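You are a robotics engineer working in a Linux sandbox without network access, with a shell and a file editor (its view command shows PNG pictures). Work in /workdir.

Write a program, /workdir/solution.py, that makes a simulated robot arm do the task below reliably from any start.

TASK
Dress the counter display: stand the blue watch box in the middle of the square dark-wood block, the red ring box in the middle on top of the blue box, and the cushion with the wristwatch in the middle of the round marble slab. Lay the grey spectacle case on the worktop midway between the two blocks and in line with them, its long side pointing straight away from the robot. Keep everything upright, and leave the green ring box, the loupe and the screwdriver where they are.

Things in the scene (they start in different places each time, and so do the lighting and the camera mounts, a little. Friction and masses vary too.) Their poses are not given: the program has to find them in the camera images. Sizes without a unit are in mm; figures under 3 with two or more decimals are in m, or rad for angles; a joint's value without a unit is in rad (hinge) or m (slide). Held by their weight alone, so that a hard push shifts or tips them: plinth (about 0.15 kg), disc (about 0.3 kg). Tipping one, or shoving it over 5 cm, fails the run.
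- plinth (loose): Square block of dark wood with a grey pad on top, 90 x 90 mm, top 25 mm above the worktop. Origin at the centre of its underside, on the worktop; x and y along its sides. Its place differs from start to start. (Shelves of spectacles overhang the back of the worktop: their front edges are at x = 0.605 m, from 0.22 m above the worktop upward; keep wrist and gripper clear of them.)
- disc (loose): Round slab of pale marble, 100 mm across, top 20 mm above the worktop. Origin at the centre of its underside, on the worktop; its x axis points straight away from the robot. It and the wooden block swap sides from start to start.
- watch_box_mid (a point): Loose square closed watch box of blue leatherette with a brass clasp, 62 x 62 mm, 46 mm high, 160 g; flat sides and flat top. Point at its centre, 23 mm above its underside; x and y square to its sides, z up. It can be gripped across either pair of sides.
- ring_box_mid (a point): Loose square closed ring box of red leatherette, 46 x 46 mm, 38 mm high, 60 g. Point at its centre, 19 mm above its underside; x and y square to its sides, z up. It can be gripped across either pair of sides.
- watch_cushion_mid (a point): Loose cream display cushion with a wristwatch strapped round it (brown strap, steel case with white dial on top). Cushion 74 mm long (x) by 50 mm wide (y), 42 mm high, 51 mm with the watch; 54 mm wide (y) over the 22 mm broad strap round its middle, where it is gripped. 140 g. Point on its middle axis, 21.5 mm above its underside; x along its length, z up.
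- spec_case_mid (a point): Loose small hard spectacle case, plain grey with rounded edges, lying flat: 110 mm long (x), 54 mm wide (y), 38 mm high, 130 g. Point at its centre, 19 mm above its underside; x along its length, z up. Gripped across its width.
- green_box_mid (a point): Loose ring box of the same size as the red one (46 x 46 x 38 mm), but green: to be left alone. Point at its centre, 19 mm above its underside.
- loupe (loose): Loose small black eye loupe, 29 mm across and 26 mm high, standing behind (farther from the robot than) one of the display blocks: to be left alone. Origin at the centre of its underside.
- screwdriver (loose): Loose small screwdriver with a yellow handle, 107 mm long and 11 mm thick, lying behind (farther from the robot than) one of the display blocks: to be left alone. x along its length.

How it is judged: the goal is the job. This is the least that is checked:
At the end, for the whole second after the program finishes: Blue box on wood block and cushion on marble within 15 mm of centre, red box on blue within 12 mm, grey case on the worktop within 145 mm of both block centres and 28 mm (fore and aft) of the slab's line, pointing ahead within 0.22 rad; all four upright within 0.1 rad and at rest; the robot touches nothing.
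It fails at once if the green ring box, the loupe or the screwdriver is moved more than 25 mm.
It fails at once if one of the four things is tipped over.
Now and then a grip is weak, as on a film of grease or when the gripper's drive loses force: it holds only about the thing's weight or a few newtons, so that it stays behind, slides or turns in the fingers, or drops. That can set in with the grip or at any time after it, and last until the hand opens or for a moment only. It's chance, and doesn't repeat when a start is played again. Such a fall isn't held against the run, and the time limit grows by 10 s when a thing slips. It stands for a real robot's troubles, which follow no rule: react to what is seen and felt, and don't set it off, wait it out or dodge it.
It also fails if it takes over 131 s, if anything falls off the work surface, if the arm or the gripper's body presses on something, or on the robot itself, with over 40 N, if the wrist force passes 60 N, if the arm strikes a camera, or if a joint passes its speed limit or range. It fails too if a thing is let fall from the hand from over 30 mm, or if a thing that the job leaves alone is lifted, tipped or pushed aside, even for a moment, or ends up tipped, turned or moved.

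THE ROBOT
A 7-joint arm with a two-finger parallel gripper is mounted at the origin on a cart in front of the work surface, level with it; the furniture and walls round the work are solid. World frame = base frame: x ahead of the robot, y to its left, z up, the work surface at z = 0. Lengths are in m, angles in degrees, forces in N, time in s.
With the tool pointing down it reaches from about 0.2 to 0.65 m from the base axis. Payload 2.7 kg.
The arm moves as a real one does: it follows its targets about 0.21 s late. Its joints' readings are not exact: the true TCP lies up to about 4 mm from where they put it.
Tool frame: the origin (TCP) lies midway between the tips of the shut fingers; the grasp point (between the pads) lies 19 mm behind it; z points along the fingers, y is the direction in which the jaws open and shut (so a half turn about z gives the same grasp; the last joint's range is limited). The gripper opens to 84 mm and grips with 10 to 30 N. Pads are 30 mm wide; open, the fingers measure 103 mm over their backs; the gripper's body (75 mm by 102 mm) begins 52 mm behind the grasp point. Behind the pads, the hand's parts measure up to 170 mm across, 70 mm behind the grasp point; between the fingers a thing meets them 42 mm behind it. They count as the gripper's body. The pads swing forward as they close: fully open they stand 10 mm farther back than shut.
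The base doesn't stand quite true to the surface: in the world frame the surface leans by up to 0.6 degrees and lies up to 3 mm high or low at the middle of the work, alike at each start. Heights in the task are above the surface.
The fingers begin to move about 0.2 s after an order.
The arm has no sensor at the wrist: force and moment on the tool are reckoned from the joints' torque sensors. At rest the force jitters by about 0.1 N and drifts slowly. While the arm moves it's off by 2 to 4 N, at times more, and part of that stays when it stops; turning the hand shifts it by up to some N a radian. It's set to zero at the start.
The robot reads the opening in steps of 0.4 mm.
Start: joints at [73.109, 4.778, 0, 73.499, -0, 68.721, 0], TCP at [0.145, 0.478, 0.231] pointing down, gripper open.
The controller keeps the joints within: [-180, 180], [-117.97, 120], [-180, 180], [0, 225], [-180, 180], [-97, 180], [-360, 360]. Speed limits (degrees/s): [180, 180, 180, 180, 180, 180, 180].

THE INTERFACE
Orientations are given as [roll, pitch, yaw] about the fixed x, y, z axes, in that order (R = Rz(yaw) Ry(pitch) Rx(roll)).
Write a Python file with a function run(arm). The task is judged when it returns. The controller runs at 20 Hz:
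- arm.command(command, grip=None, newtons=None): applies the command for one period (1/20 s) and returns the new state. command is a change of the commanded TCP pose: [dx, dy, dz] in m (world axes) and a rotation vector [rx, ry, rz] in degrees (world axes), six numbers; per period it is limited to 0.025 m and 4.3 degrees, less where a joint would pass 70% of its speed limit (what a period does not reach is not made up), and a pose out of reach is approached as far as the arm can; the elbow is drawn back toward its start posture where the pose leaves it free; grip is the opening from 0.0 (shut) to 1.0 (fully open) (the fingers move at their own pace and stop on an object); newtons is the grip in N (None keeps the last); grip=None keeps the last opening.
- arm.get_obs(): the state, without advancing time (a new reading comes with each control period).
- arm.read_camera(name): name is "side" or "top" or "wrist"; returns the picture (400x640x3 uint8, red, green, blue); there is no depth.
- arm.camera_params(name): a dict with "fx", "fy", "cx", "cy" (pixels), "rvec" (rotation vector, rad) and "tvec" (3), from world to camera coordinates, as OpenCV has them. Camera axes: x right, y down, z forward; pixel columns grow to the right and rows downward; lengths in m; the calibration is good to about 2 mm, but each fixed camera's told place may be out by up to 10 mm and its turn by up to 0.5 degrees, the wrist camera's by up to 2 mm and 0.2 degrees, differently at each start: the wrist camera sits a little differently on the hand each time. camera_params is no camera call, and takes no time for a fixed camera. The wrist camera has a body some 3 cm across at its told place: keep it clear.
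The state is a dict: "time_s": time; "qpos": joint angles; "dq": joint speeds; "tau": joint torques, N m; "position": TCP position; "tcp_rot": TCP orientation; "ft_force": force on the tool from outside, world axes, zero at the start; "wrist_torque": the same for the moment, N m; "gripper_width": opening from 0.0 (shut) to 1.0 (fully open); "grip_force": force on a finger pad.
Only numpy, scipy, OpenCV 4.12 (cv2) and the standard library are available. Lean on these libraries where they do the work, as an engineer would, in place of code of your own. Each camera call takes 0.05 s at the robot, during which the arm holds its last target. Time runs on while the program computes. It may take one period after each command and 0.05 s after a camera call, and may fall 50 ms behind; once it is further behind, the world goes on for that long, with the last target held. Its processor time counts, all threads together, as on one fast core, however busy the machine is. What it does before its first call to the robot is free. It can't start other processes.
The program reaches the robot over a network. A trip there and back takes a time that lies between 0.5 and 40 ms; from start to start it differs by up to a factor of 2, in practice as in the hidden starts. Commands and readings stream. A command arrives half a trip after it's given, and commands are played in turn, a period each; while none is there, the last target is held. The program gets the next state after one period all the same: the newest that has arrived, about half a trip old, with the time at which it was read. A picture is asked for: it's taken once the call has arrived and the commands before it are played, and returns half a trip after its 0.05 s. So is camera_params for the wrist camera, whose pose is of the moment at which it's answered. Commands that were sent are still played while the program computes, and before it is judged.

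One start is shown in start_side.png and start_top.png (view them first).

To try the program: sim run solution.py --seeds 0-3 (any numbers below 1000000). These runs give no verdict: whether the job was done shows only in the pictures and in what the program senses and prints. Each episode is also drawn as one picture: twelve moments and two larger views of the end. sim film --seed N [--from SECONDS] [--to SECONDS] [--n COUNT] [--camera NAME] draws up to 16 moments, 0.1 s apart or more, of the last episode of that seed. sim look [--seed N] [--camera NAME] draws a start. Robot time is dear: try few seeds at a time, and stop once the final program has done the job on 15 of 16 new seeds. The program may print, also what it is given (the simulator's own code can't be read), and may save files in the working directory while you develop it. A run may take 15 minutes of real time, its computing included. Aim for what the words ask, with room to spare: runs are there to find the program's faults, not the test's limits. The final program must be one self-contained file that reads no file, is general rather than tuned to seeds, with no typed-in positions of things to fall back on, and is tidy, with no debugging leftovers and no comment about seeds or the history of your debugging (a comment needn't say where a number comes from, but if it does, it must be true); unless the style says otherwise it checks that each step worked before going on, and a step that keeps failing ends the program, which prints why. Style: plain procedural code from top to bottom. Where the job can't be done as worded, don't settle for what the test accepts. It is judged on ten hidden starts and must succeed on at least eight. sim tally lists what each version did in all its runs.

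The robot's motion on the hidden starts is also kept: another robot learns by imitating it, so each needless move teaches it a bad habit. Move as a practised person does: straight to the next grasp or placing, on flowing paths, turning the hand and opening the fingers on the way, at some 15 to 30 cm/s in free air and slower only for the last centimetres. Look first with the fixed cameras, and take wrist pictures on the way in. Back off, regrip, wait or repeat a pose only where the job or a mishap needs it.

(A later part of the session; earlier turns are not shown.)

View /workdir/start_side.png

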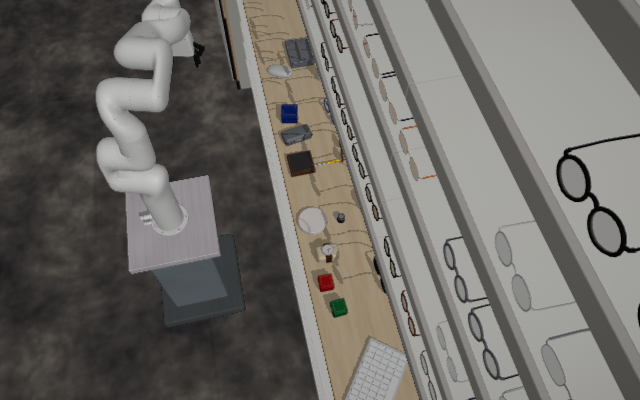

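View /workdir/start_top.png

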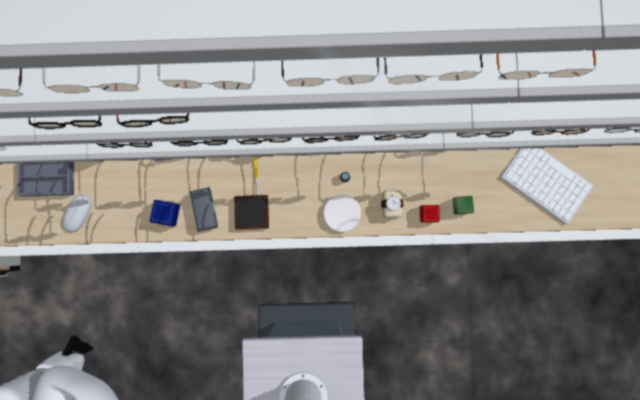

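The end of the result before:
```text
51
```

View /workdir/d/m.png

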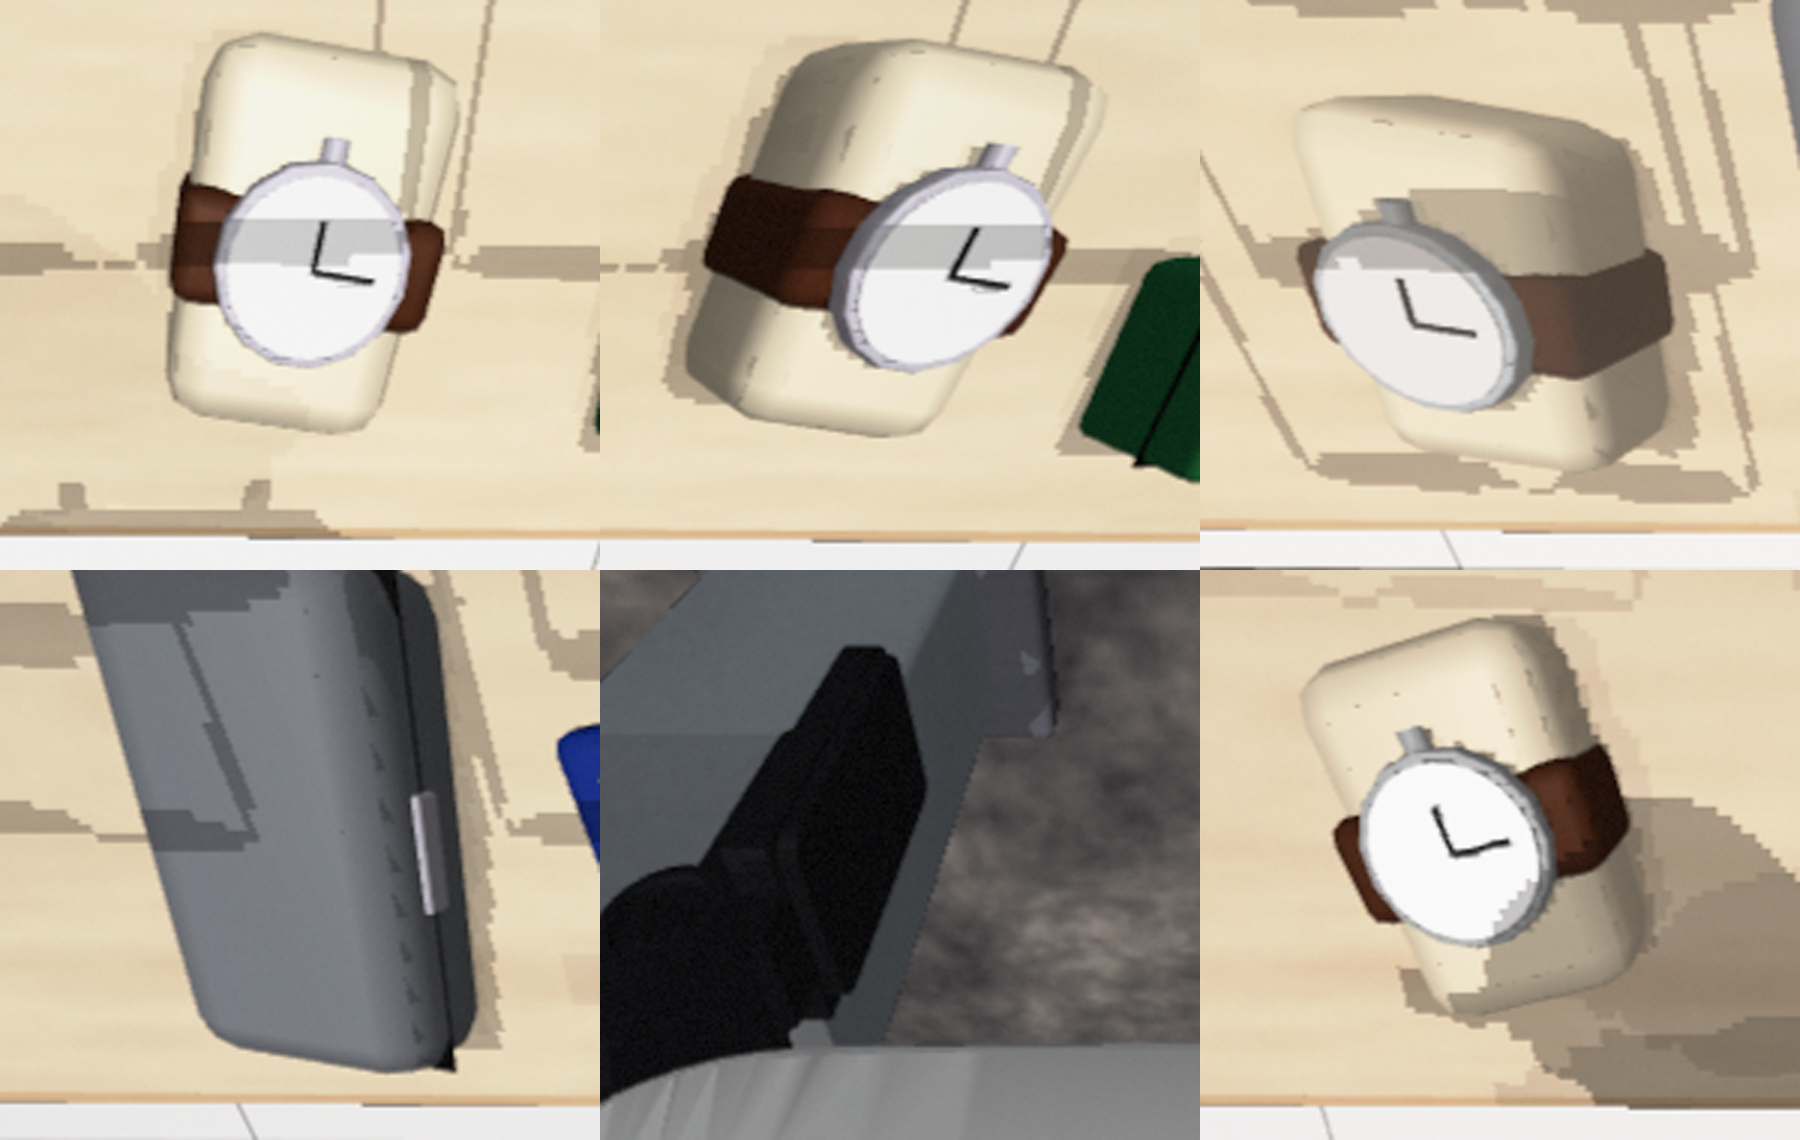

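```bash
cd /workdir; cat > vis.py <<'E'
import itertools

import cv2
import numpy as np
from scipy.optimize import least_squares
from scipy.spatial.transform import Rotation

# A thing's pose is [x, y, z, yaw, pitch] of the centre of its underside (m, rad).
SIZE = {
    "blue": (0.062, 0.062, 0.046),
    "red": (0.046, 0.046, 0.038),
    "green": (0.046, 0.046, 0.038),
    "plinth": (0.090, 0.090, 0.025),
    "disc": (0.100, 0.100, 0.020),
    "cushion": (0.074, 0.054, 0.051),
    "case": (0.110, 0.054, 0.038),
}
SQUARE = ("blue", "red", "green", "plinth", "disc")
COUNTER_X = (0.36, 0.60)    # strip of the worktop that is searched
COUNTER_Y = (-0.50, 0.50)
CELL = 0.002                # grid of the search


# ---------------------------------------------------------------- shapes

def box_points(length, width, bottom, top, radius):
    """Points whose convex hull is a box with rounded edges."""
    corners = np.array(list(itertools.product((-1, 1), repeat=3)), float)
    ball = np.array(list(itertools.product((0, 1), repeat=3))[1:], float)
    ball /= np.linalg.norm(ball, axis=1, keepdims=True)
    core = np.array([length, width, top - bottom]) / 2 - radius
    return (corners[:, None] * (core + radius * ball)).reshape(-1, 3) + [0, 0, (top + bottom) / 2]


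def cylinder_points(diameter, bottom, top):
    angles = np.linspace(0, 2 * np.pi, 40, endpoint=False)
    return np.array([[diameter / 2 * np.cos(a), diameter / 2 * np.sin(a), z]
                     for a in angles for z in (bottom, top)])


# The parts by whose outlines a thing is located: (colour, hull points).
PARTS = {
    "blue": [("blue", box_points(0.062, 0.062, 0, 0.046, 0.004))],
    "red": [("red", box_points(0.046, 0.046, 0, 0.038, 0.004))],
    "green": [("green", box_points(0.046, 0.046, 0, 0.038, 0.004))],
    "plinth": [("dark", box_points(0.090, 0.090, 0, 0.025, 0.002))],
    "disc": [("pale", cylinder_points(0.100, 0, 0.020))],
    "cushion": [("neutral", cylinder_points(0.036, 0.044, 0.050)),
                ("brown", box_points(0.022, 0.054, 0.037, 0.043, 0.002))],
    "case": [("grey", box_points(0.110, 0.054, 0, 0.038, 0.009))],
}
BODY = {name: box_points(s[0], s[1], 0, s[2], 0.003) for name, s in SIZE.items()}
BODY["disc"] = PARTS["disc"][0][1]


def to_world(points, pose):
    cy, sy, cp, sp = np.cos(pose[3]), np.sin(pose[3]), np.cos(pose[4]), np.sin(pose[4])
    return points @ np.array([[cy * cp, sy * cp, -sp], [-sy, cy, 0], [cy * sp, sy * sp, cp]]) + pose[:3]


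def wrap(angle, period):
    return (angle + period / 2) % period - period / 2


# ---------------------------------------------------------------- vision

def make_view(image, params):
    """A picture with its projection matrix and the colour of the worktop in it."""
    lens = np.array([[params["fx"], 0, params["cx"]], [0, params["fy"], params["cy"]], [0, 0, 1]])
    turn = cv2.Rodrigues(np.asarray(params["rvec"], float))[0]
    view = {"image": image, "P": lens @ np.c_[turn, params["tvec"]], "hidden": []}
    grid = np.stack(np.meshgrid(np.linspace(0.40, 0.58, 20), np.linspace(-0.5, 0.5, 100), 0.0), -1)
    rgb = sample(view, project(view, grid)[:, :, 0]).reshape(-1, 3)
    wooden = (rgb[:, 0] > 90) & (rgb[:, 2] < 0.93 * rgb[:, 0]) & (rgb[:, 1] > 0.7 * rgb[:, 0])
    view["wood"] = np.median(rgb[wooden], axis=0) if wooden.any() else np.array([220.0, 200.0, 160.0])
    return view


def project(view, points):
    p = points @ view["P"][:, :3].T + view["P"][:, 3]
    return p[..., :2] / np.maximum(p[..., 2:], 0.01)


def sample(view, pixels):
    return cv2.remap(view["image"], pixels.astype(np.float32), None, cv2.INTER_LINEAR).astype(np.float32)


def ramp(value, low, high):
    return np.clip((value - low) / (high - low), 0, 1)


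def likeness(colour, rgb, wood):
    """How well each pixel matches a colour class, 0 to 1, judged against the worktop's colour."""
    r, g, b = rgb[..., 0], rgb[..., 1], rgb[..., 2]
    peak = np.maximum(np.maximum(r, g), b) + 10
    if colour == "blue":
        return ramp((b - np.maximum(r, g)) / peak, 0.08, 0.35)
    if colour == "red":
        return ramp((r - g - 2 * np.abs(g - b)) / peak, 0.15, 0.50)
    if colour == "green":
        return ramp((g - np.maximum(r, b)) / peak, 0.03, 0.25)
    bright = g / wood[1]
    if colour == "dark":
        return ramp(bright, 0.72, 0.42) * ramp((b - r) / peak, 0.25, 0.12) * ramp((g - r) / peak, 0.25, 0.12)
    if colour == "brown":
        return ramp(bright, 0.75, 0.40) * ramp((r - g) / peak, 0.05, 0.15)
    warmth = (r - b) / peak * (wood[0] + 10) / (wood[0] - wood[2])
    neutral = ramp(warmth, 0.85, 0.25) * ramp((np.maximum(g, b) - r) / peak, 0.30, 0.18)
    if colour == "pale":
        return neutral * ramp(bright, 0.35, 0.55)
    if colour == "grey":
        return neutral * ramp(bright, 1.05, 0.90)
    return neutral


def stencil(length, width, yaw, oval):
    """A part's top face on the search grid, and a rim round it."""
    reach = int((np.hypot(length, width) / 2 + 0.010) / CELL)
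    x, y = np.mgrid[-reach:reach + 1, -reach:reach + 1] * CELL
    along, across = x * np.cos(yaw) + y * np.sin(yaw), y * np.cos(yaw) - x * np.sin(yaw)
    outside = np.hypot(x, y) - length / 2 if oval else np.maximum(abs(along) - length / 2, abs(across) - width / 2)
    face = ramp(outside, CELL / 2, -CELL / 2)
    rim = ramp(outside, 0.010, 0.008) - face
    return (face / face.sum() - rim / rim.sum()).astype(np.float32)


def search(view, name, base, xs, ys):
    """Best match of a thing standing at height `base` within the ranges xs, ys: (pose, score)."""
    x, y = np.mgrid[xs[0]:xs[1]:CELL, ys[0]:ys[1]:CELL]
    layers = []
    for colour, points in PARTS[name]:
        plane = np.dstack([x, y, np.full_like(x, base + points[:, 2].max())])
        layer = likeness(colour, sample(view, project(view, plane)), view["wood"]).astype(np.float32)
        layers.append((layer, np.ptp(points, axis=0), colour in ("pale", "neutral")))
    best = (None, -1)
    span = 1 if name == "disc" else 90 if name in SQUARE else 180
    for yaw in np.radians(np.arange(0, span, 10)):
        score = np.mean([cv2.filter2D(layer, -1, stencil(size[0], size[1], yaw, oval), borderType=cv2.BORDER_CONSTANT)
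                         for layer, size, oval in layers], axis=0)
        k = np.unravel_index(score.argmax(), score.shape)
        if score[k] > best[1]:
            best = (np.array([x[k], y[k], base, wrap(yaw, np.radians(max(span, 90))), 0]), score[k])
    return best


def outline(view, points, pose, count):
    """Evenly spaced points on a part's outline: in the thing's frame, in the picture, and their normals."""
    pixels = project(view, to_world(points, pose))
    hull = cv2.convexHull(pixels.astype(np.float32), returnPoints=False)[:, 0]
    hull = np.r_[hull, hull[0]]
    sides = np.diff(pixels[hull], axis=0)
    lengths = np.linalg.norm(sides, axis=1) + 1e-9
    run = np.r_[0, np.cumsum(lengths)]
    at = (np.arange(count) + 0.5) / count * run[-1]
    side = np.searchsorted(run, at) - 1
    local = np.stack([np.interp(at, run, points[hull, i]) for i in range(3)], 1)
    normals = (sides / lengths[:, None])[side] @ [[0, -1], [1, 0]]
    return local, project(view, to_world(local, pose)), normals


def fit(view, name, guess, spread, reaches):
    """Refine a pose by pulling the parts' outlines onto the colour edges in the picture.

    `spread` is the uncertainty of the guess, `reaches` the search distances (pixels) of the passes.
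    Returns the pose and the share of the whole outline that lies on an edge.
    """
    free = np.ones(view["image"].shape[:2], np.uint8)
    for points in view["hidden"]:
        cv2.fillConvexPoly(free, cv2.convexHull(project(view, points).astype(np.int32)), 0)
    pose, spread, share = guess.copy(), np.asarray(spread), 0.0
    for reach in reaches:
        steps = np.arange(-reach - 2, reach + 3)
        found = []
        for colour, points in PARTS[name]:
            local, pixels, normals = outline(view, points, pose, 80)
            lines = (pixels[:, None] + steps[:, None] * normals[:, None]).astype(np.float32)
            match = likeness(colour, sample(view, lines), view["wood"])
            seen = cv2.remap(free, lines, None, cv2.INTER_NEAREST)
            fall = (match[:, :-4] + match[:, 1:-3] - match[:, 3:-1] - match[:, 4:]) / 2 * seen[:, :-4] * seen[:, 4:]
            k = (fall * (1 - 0.3 * (steps[2:-2] / reach) ** 2)).argmax(1)
            near = np.clip(fall, 0, 1) ** 2 * (abs(np.arange(fall.shape[1]) - k[:, None]) <= 2)
            edge = pixels + normals * (near @ steps[2:-2] / (near.sum(1) + 1e-9))[:, None]
            good = (fall.max(1) > 0.3) & (seen[:, reach + 2] > 0)
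            found.append((local[good], edge[good], normals[good]))
        local, edge, normals = (np.concatenate(f) for f in zip(*found))
        if len(local) < 12:
            return guess, 0.0

        def misses(p):
            return ((project(view, to_world(local, p)) - edge) * normals).sum(1)

        def residuals(u):
            m = misses(guess + u * spread)
            return np.r_[m / np.sqrt(1 + (m / max(1.0, reach / 4)) ** 2), 2 * u]

        pose = guess + spread * least_squares(residuals, (pose - guess) / spread, method="lm", max_nfev=60, xtol=1e-3).x
        share = np.sum(abs(misses(pose)) < 1.5) / (80 * len(found))
    return pose, share
E
cat > tv.py <<'E'
from vis import *
import pickle,glob,time
np.set_printoptions(precision=1,suppress=True,linewidth=200)
def draw(im,view,name,pose,s):
    for c,p in PARTS[name]:
        h=cv2.convexHull(((project(view,to_world(p,pose))+.5)*s-.5).astype(np.float32))
        cv2.polylines(im,[(h*16).astype(np.int32)],True,(255,0,255),1,cv2.LINE_AA,4)
def survey(v):
    W={};sc={}
    for n in SIZE:
        p,s=search(v,n,0,COUNTER_X,COUNTER_Y)
        W[n],q=fit(v,n,p,[.01,.01,1e-4,.2,1e-4],(3,2)); sc[n]=(round(float(s),2),round(q,2))
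    return W,sc
U=[1e3,1e3,1e3,57.3,57.3]
if __name__=='__main__':
    D=pickle.load(open(sorted(glob.glob('d/s_*'))[0],'rb'))
    out=[];S=[]
    for i in range(1,49):
        im=cv2.imread(f'pics/look_{i}.png')[...,::-1].copy()
        v=make_view(im,D['top_p']);t=time.process_time();W,sc=survey(v);print(i,round(time.process_time()-t,2),*[f'{n} {a:.2f}/{b:.2f}' for n,(a,b) in sc.items()])
        b=cv2.resize(im,None,fx=1.6,fy=1.6,interpolation=cv2.INTER_CUBIC)
        for n in W: draw(b,v,n,W[n],1.6)
        out.append(b[270:400,190:830]);S.append(W)
    pickle.dump(S,open('d/S.pkl','wb'))
    cv2.imwrite('d/m.png',np.vstack([np.hstack(out[i:i+3]) for i in range(0,48,3)])[...,::-1])
E
python3 tv.py
```

View /workdir/d/m.png

```text
1 0.39 blue 0.89/0.68 red 0.88/0.90 green 0.84/0.90 plinth 0.86/0.99 disc 0.83/1.00 cushion 0.46/0.75 case 0.86/0.79
2 0.37 blue 0.89/0.86 red 0.84/0.89 green 0.89/0.92 plinth 0.88/0.95 disc 0.91/1.00 cushion 0.41/0.68 case 0.91/1.00
3 0.4 blue 0.89/0.89 red 0.87/0.88 green 0.87/0.89 plinth 0.95/1.00 disc 0.90/1.00 cushion 0.36/0.62 case 0.87/0.96
4 0.37 blue 0.87/0.68 red 0.86/0.82 green 0.86/0.84 plinth 0.91/0.96 disc 0.91/1.00 cushion 0.36/0.64 case 0.88/0.80
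5 0.38 blue 0.91/0.59 red 0.83/0.68 green 0.88/0.69 plinth 0.90/0.92 disc 0.93/1.00 cushion 0.32/0.54 case 0.88/0.82
6 0.36 blue 0.88/0.81 red 0.89/0.89 green 0.85/0.91 plinth 0.88/1.00 disc 0.88/1.00 cushion 0.40/0.66 case 0.87/1.00
7 0.39 blue 0.90/0.79 red 0.87/0.62 green 0.87/0.75 plinth 0.93/0.99 disc 0.93/1.00 cushion 0.35/0.61 case 0.90/0.64
8 0.38 blue 0.92/0.59 red 0.88/0.82 green 0.91/0.80 plinth 0.89/0.98 disc 0.92/1.00 cushion 0.43/0.69 case 0.91/0.95
9 0.35 blue 0.89/0.51 red 0.87/0.68 green 0.86/0.70 plinth 0.92/0.95 disc 0.93/1.00 cushion 0.46/0.69 case 0.88/0.59
10 0.37 blue 0.84/0.90 red 0.87/0.89 green 0.88/1.00 plinth 0.89/1.00 disc 0.90/1.00 cushion 0.44/0.69 case 0.91/1.00
11 0.38 blue 0.91/0.78 red 0.85/0.85 green 0.88/0.92 plinth 0.92/0.98 disc 0.92/1.00 cushion 0.43/0.72 case 0.88/0.76
12 0.37 blue 0.92/0.79 red 0.86/0.82 green 0.89/0.92 plinth 0.87/0.99 disc 0.91/1.00 cushion 0.41/0.67 case 0.89/1.00
13 0.36 blue 0.89/0.99 red 0.89/0.96 green 0.87/0.98 plinth 0.90/1.00 disc 0.92/1.00 cushion 0.46/0.69 case 0.86/0.98
14 0.36 blue 0.91/0.70 red 0.83/0.65 green 0.91/0.76 plinth 0.92/1.00 disc 0.91/1.00 cushion 0.35/0.60 case 0.86/0.76
15 0.38 blue 0.92/0.76 red 0.89/0.62 green 0.86/0.89 plinth 0.93/0.99 disc 0.93/1.00 cushion 0.42/0.71 case 0.86/0.72
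16 0.37 blue 0.88/0.71 red 0.84/0.60 green 0.86/0.76 plinth 0.92/1.00 disc 0.64/1.00 cushion 0.39/0.72 case 0.83/0.76
17 0.4 blue 0.90/0.80 red 0.86/0.79 green 0.90/0.84 plinth 0.92/0.95 disc 0.93/1.00 cushion 0.45/0.69 case 0.88/0.80
18 0.37 blue 0.86/0.46 red 0.89/0.89 green 0.86/0.90 plinth 0.91/0.96 disc 0.84/1.00 cushion 0.45/0.71 case 0.88/0.69
19 0.38 blue 0.87/0.99 red 0.58/0.42 green 0.73/0.42 plinth 0.88/1.00 disc 0.90/1.00 cushion 0.44/0.71 case 0.87/1.00
20 0.4 blue 0.87/0.50 red 0.86/0.78 green 0.86/0.86 plinth 0.93/0.96 disc 0.92/1.00 cushion 0.44/0.75 case 0.89/0.85
21 0.4 blue 0.85/0.71 red 0.87/0.62 green 0.86/0.68 plinth 0.91/0.94 disc 0.92/1.00 cushion 0.39/0.72 case 0.87/0.85
22 0.39 blue 0.91/0.89 red 0.84/0.88 green 0.88/0.92 plinth 0.88/1.00 disc 0.82/1.00 cushion 0.40/0.68 case 0.85/0.90
23 0.41 blue 0.87/0.82 red 0.88/0.78 green 0.86/0.90 plinth 0.95/1.00 disc 0.90/1.00 cushion 0.36/0.61 case 0.90/1.00
24 0.39 blue 0.88/0.51 red 0.84/0.62 green 0.86/0.64 plinth 0.85/1.00 disc 0.89/1.00 cushion 0.46/0.73 case 0.86/0.86
25 0.41 blue 0.90/0.80 red 0.88/0.69 green 0.88/0.75 plinth 0.89/0.98 disc 0.92/1.00 cushion 0.40/0.66 case 0.84/0.96
26 0.4 blue 0.88/0.70 red 0.87/0.75 green 0.90/0.86 plinth 0.92/0.99 disc 0.94/1.00 cushion 0.44/0.72 case 0.90/0.89
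27 0.4 blue 0.84/0.95 red 0.86/0.92 green 0.89/0.99 plinth 0.91/1.00 disc 0.90/1.00 cushion 0.41/0.66 case 0.89/1.00
28 0.4 blue 0.87/0.50 red 0.84/0.85 green 0.90/0.90 plinth 0.89/0.99 disc 0.93/1.00 cushion 0.46/0.73 case 0.89/0.91
29 0.41 blue 0.91/0.75 red 0.86/0.80 green 0.89/0.91 plinth 0.92/0.99 disc 0.92/1.00 cushion 0.41/0.70 case 0.88/0.98
30 0.41 blue 0.85/0.52 red 0.88/0.88 green 0.87/0.90 plinth 0.92/1.00 disc 0.89/1.00 cushion 0.42/0.73 case 0.86/1.00
31 0.41 blue 0.91/0.72 red 0.85/0.84 green 0.89/0.94 plinth 0.92/1.00 disc 0.93/1.00 cushion 0.32/0.53 case 0.90/1.00
32 0.4 blue 0.87/0.88 red 0.88/0.80 green 0.85/0.91 plinth 0.87/1.00 disc 0.93/1.00 cushion 0.43/0.69 case 0.91/1.00
33 0.42 blue 0.86/0.64 red 0.81/0.75 green 0.85/0.75 plinth 0.92/0.99 disc 0.92/1.00 cushion 0.44/0.70 case 0.87/0.91
34 0.42 blue 0.88/0.78 red 0.82/0.66 green 0.88/0.69 plinth 0.93/1.00 disc 0.92/1.00 cushion 0.41/0.72 case 0.85/0.84
35 0.43 blue 0.90/0.78 red 0.87/0.66 green 0.88/0.74 plinth 0.94/0.99 disc 0.91/1.00 cushion 0.43/0.70 case 0.89/0.72
36 0.41 blue 0.88/0.89 red 0.86/0.69 green 0.89/0.81 plinth 0.91/0.98 disc 0.93/1.00 cushion 0.41/0.69 case 0.91/0.99
37 0.42 blue 0.90/0.60 red 0.89/0.71 green 0.89/0.74 plinth 0.90/1.00 disc 0.91/1.00 cushion 0.42/0.69 case 0.92/1.00
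38 0.45 blue 0.92/0.72 red 0.88/0.84 green 0.88/0.84 plinth 0.92/1.00 disc 0.93/1.00 cushion 0.37/0.66 case 0.88/0.85
39 0.45 blue 0.87/0.71 red 0.88/0.75 green 0.87/0.84 plinth 0.91/1.00 disc 0.91/1.00 cushion 0.40/0.68 case 0.92/1.00
40 0.45 blue 0.89/0.84 red 0.84/0.81 green 0.73/0.55 plinth 0.89/0.98 disc 0.91/1.00 cushion 0.42/0.67 case 0.85/1.00
41 0.46 blue 0.91/0.71 red 0.85/0.71 green 0.90/0.72 plinth 0.87/1.00 disc 0.90/1.00 cushion 0.39/0.74 case 0.86/0.99
42 0.44 blue 0.94/0.69 red 0.86/0.86 green 0.87/0.90 plinth 0.93/0.99 disc 0.92/1.00 cushion 0.43/0.68 case 0.89/0.74
43 0.42 blue 0.87/0.64 red 0.85/0.86 green 0.88/0.92 plinth 0.93/0.99 disc 0.92/1.00 cushion 0.46/0.69 case 0.87/0.92
44 0.42 blue 0.90/0.70 red 0.86/0.90 green 0.89/0.95 plinth 0.89/1.00 disc 0.79/1.00 cushion 0.44/0.70 case 0.91/0.99
45 0.41 blue 0.90/0.92 red 0.79/0.57 green 0.89/0.91 plinth 0.90/1.00 disc 0.88/1.00 cushion 0.43/0.70 case 0.85/0.90
46 0.42 blue 0.89/0.94 red 0.90/0.92 green 0.85/0.95 plinth 0.94/1.00 disc 0.91/1.00 cushion 0.37/0.66 case 0.91/1.00
47 0.41 blue 0.87/0.72 red 0.88/0.88 green 0.87/0.86 plinth 0.87/0.99 disc 0.90/1.00 cushion 0.49/0.70 case 0.87/0.62
48 0.44 blue 0.90/0.86 red 0.87/0.70 green 0.89/0.85 plinth 0.94/0.99 disc 0.92/1.00 cushion 0.42/0.67 case 0.88/0.99
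```

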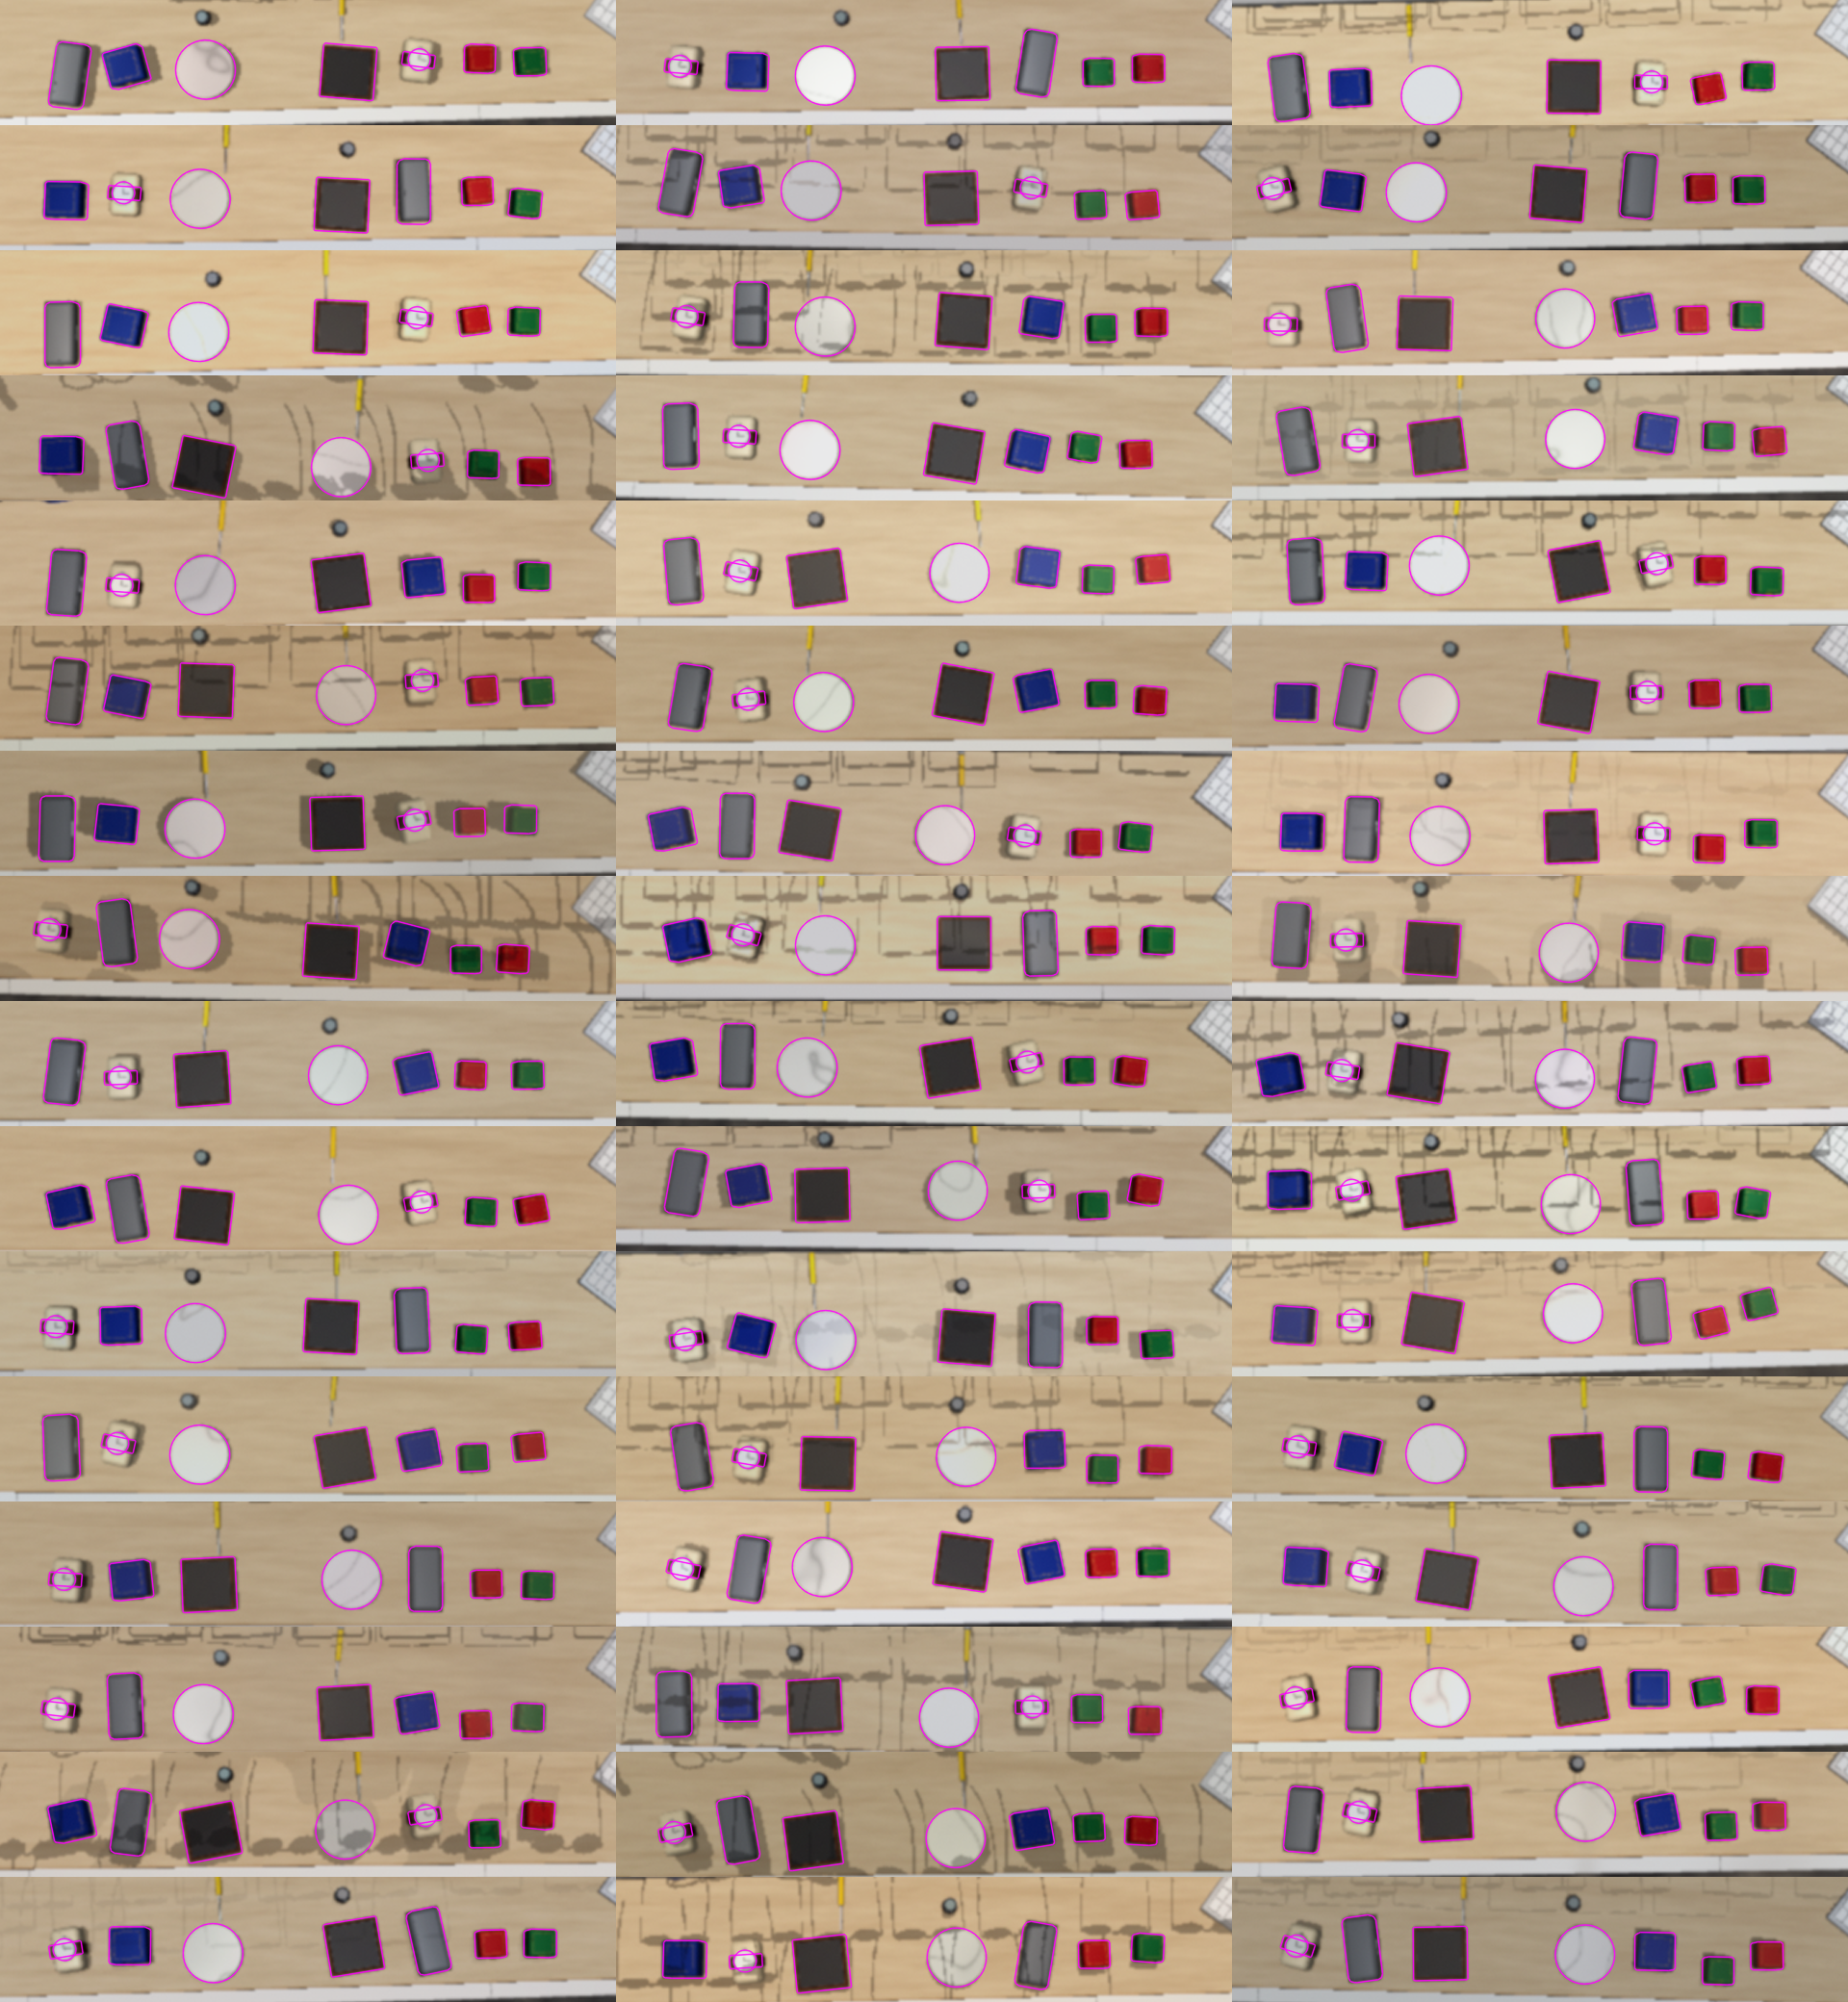

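```bash
cd /workdir; cat > tw.py <<'E'
from tv import *
import vis
for j,f in enumerate(sorted(glob.glob('d/v_*'))):
    D=pickle.load(open(f,'rb'))
    W,sc=survey(make_view(D['top'],D['top_p']))
    res={n:[] for n in W};ims=[]
    for pc in D['pics']:
        pp=dict(pc['p'])
        if pc['tag']=='mov': pp['tvec']=(pc['p']['tvec']+pc['p0']['tvec'])/2
        v=make_view(pc['im'],pp);b=pc['im'].copy()
        for n in W:
            if abs(W[n][1]-pc['o'][2]['position'][1])<(.06 if n=='cushion' else .14):
                t=time.process_time()
                p,q=fit(v,n,W[n],[.015,.015,.005,.15,1e-4],(30,12,5,3))
                res[n].append((pc['tag'],pc['o'][2]['position'][1]*1e3-p[1]*1e3,p*U,q,time.process_time()-t));draw(b,v,n,p,1)
        ims.append(b[:200])
    for n in W:
        print(n,W[n]*U)
        for r in res[n]: print('    %s %5.0f'%r[:2],r[2],'%.2f %.3f'%r[3:])
    cv2.imwrite(f'd/m{j}.png',np.vstack([np.hstack(ims[i:i+2]) for i in (0,2,4,6)])[...,::-1])
S=pickle.load(open('d/S.pkl','rb'))
for n in SIZE:
    a=np.array([W[n] for W in S])*U;print(n,a.min(0),a.max(0))
from scipy.spatial.distance import cdist
def rim(n,p):
    l,w,_=SIZE[n];t=np.linspace(-.5,.5,30)
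    if n=='disc': return to_world(BODY[n],p)[:,:2]
    q=np.r_[np.c_[t*l,0*t+w/2],np.c_[t*l,0*t-w/2],np.c_[0*t+l/2,t*w],np.c_[0*t-l/2,t*w]]
    return to_world(np.c_[q,0*q[:,0]],p)[:,:2]
for n in ('blue','red','cushion','case'):
    g=[]
    for W in S:
        l,w,_=SIZE[n];t=np.linspace(-.012,.012,7)
        pad=to_world(np.r_[np.c_[t,0*t+w/2,0*t],np.c_[t,0*t-w/2,0*t]],W[n])[:,:2]
        g.append(min((cdist(pad,rim(m,W[m])).min(),m) for m in W if m!=n))
    print(n,[(round(a*1e3),m) for a,m in sorted(g)[:14]])
E
python3 tw.py
```

View /workdir/d/m1.png

```text
blue [489.5 242.5  -0.   10.4  -0. ]
    s    50 [490.8 249.7  -2.4   9.4  -0. ] 0.90 0.008
    s   -40 [491.6 250.5  -2.3   9.5  -0. ] 1.00 0.008
    mov   -65 [492.1 247.4  -2.    9.4  -0. ] 1.00 0.007
    s  -131 [492.6 251.3  -2.1   9.6  -0. ] 1.00 0.008
red [ 476.6 -449.5   -0.     1.9   -0. ]
    s    97 [ 476.1 -446.4    0.4    5.1   -0. ] 0.97 0.008
green [ 474.  -360.4   -0.     1.1   -0. ]
    s     6 [ 474.6 -355.9    0.6    3.1   -0. ] 0.99 0.008
plinth [ 478.3 -119.    -0.     4.3   -0. ]
    s    -6 [ 480.2 -114.1   -2.7    3.9   -0. ] 1.00 0.007
    s  -107 [ 481.1 -113.1   -3.3    4.     0. ] 1.00 0.008
disc [485.7 123.6  -0.   -0.    0. ]
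    s    82 [485.8 127.7  -4.2   0.2   0. ] 1.00 0.007
    mov    57 [486.2 124.9  -3.9  -0.6   0. ] 1.00 0.006
    s    -9 [487.  128.8  -3.7  -1.1  -0. ] 1.00 0.006
    mov   -92 [487.7 122.7  -3.9   1.9  -0. ] 1.00 0.007
cushion [ 487.4 -442.9   -0.     6.8    0. ]
case [493.5 348.4  -0.   -7.7   0. ]
    s   -55 [496.1 355.   -3.6 -11.5   0. ] 0.76 0.007
    s  -147 [496.7 357.   -4.3 -11.4  -0. ] 0.75 0.007
blue [492.7 245.5  -0.   -8.4  -0. ]
    s    50 [490.8 250.5  -3.3  -7.4  -0. ] 0.99 0.008
    s   -41 [491.7 251.2  -3.2  -7.2  -0. ] 0.90 0.009
    mov   -65 [492.1 247.   -3.3  -7.3  -0. ] 0.93 0.007
    s  -132 [492.6 251.6  -2.8  -7.2  -0. ] 0.95 0.007
red [ 490.4 -356.4   -0.    -3.8   -0. ]
    s   136 [ 486.3 -356.1   -1.1   -0.3   -0. ] 0.90 0.007
    s     5 [ 487.4 -354.8   -0.4   -0.2   -0. ] 0.86 0.008
green [ 485.3 -438.    -0.    -1.2   -0. ]
    s    87 [ 481.9 -436.7    0.5   -0.2   -0. ] 0.91 0.008
plinth [ 483.7 -113.7   -0.    -6.1   -0. ]
    s    -8 [ 482.  -111.8   -2.7   -6.6    0. ] 0.99 0.007
    s  -108 [ 482.8 -111.7   -3.5   -6.5   -0. ] 0.96 0.009
disc [489.2 125.7  -0.   -0.1  -0. ]
    s    82 [486.3 128.1  -5.1   0.2  -0. ] 1.00 0.007
    mov    58 [486.6 124.2  -4.9  -0.3  -0. ] 1.00 0.006
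    s    -9 [487.3 129.1  -4.9  -1.1  -0. ] 1.00 0.005
    mov   -95 [487.9 124.9  -4.8   1.5  -0. ] 1.00 0.006
cushion [497.2 355.1   0.   13.   -0. ]
    s   -58 [497.2 357.8   2.1  14.7  -0. ] 0.62 0.012
case [ 495.2 -250.1   -0.    -7.3   -0. ]
    s   130 [ 490.8 -250.2   -3.8   -7.1   -0. ] 0.79 0.009
    s    28 [ 492.2 -248.3   -2.3   -6.9   -0. ] 0.79 0.007
    s  -104 [ 492.9 -246.3   -2.7   -6.6   -0. ] 0.79 0.007
blue [ 506.  -244.8   -0.   -11.5   -0. ]
    s   124 [ 497.5 -243.7   -1.4   -8.5   -0. ] 0.55 0.011
    s    30 [ 497.2 -250.    -0.2   -8.5   -0. ] 0.50 0.009
    s  -102 [ 498.4 -247.5   -2.1   -8.1   -0. ] 0.54 0.019
red [ 498.9 -432.8   -0.    -2.5   -0. ]
    s    89 [ 490.7 -438.5   -1.1   -0.    -0. ] 0.64 0.024
green [ 487.8 -346.5   -0.    -2.5   -0. ]
    s   133 [ 478.9 -352.9   -0.8   -1.2   -0. ] 0.64 0.009
    s     2 [ 479.1 -351.7   -3.3   -0.7   -0. ] 0.75 0.011
plinth [ 498.6 -110.    -0.    -4.    -0. ]
    s    -6 [ 490.9 -113.8   -4.    -4.3   -0. ] 1.00 0.006
    s  -107 [ 492.1 -112.8   -4.3   -4.2    0. ] 0.99 0.007
disc [487.  128.8  -0.    1.5  -0. ]
    s    86 [474.6 124.1  -6.1   4.2  -0. ] 1.00 0.007
    mov    61 [474.9 120.9  -6.    2.7  -0. ] 1.00 0.008
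    s    -6 [476.  125.8  -5.3   1.8  -0. ] 1.00 0.007
    mov   -89 [476.5 119.2  -6.    3.9  -0. ] 1.00 0.011
cushion [500.  359.8   0.   -8.   -0. ]
    s   -56 [489.1 356.2   1.7  -7.1  -0. ] 0.57 0.013
case [507.6 257.4  -0.    1.9  -0. ]
    s    46 [494.5 253.7  -5.9  -0.2  -0. ] 0.79 0.007
    s   -45 [496.2 255.   -4.3   0.2  -0. ] 0.76 0.012
    mov   -70 [495.7 252.5  -6.4   0.1  -0. ] 0.79 0.007
    s  -137 [496.7 257.5  -5.5   0.4  -0. ] 0.75 0.007
blue [ 475.6 -250.1   -0.   -14.9   -0. ] [526.  391.1  -0.   16.3   0. ]
red [ 458.1 -438.9   -0.   -12.5   -0. ] [ 525.5 -305.    -0.    15.5    0. ]
green [ 465.6 -450.7   -0.   -11.1   -0. ] [ 535.7 -310.2   -0.    15.3    0. ]
plinth [ 470.2 -124.2   -0.   -11.2   -0. ] [523.2 160.3   0.   11.2   0. ]
disc [ 463.3 -124.6   -0.    -1.6   -0. ] [523.9 164.5   0.    1.6   0. ]
cushion [ 474.3 -245.2    0.   -17.    -0. ] [531.7 398.1   0.   14.3   0. ]
case [ 476.6 -252.1   -0.   -10.    -0. ] [531.1 378.2  -0.   12.    0. ]
blue [(33, 'cushion'), (34, 'disc'), (34, 'case'), (34, 'case'), (35, 'disc'), (36, 'green'), (36, 'case'), (36, 'disc'), (37, 'case'), (38, 'cushion'), (38, 'disc'), (38, 'red'), (40, 'cushion'), (40, 'disc')]
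red [(33, 'green'), (35, 'green'), (36, 'blue'), (36, 'green'), (36, 'green'), (36, 'green'), (36, 'green'), (36, 'green'), (37, 'green'), (37, 'green'), (38, 'green'), (38, 'green'), (38, 'blue'), (38, 'green')]
cushion [(37, 'blue'), (37, 'blue'), (38, 'disc'), (40, 'blue'), (40, 'blue'), (40, 'green'), (41, 'plinth'), (42, 'blue'), (42, 'case'), (42, 'case'), (43, 'blue'), (43, 'red'), (44, 'disc'), (44, 'case')]
case [(34, 'blue'), (35, 'blue'), (37, 'blue'), (39, 'blue'), (39, 'cushion'), (40, 'disc'), (40, 'blue'), (41, 'blue'), (41, 'cushion'), (41, 'blue'), (42, 'blue'), (43, 'blue'), (43, 'cushion'), (43, 'cushion')]
```

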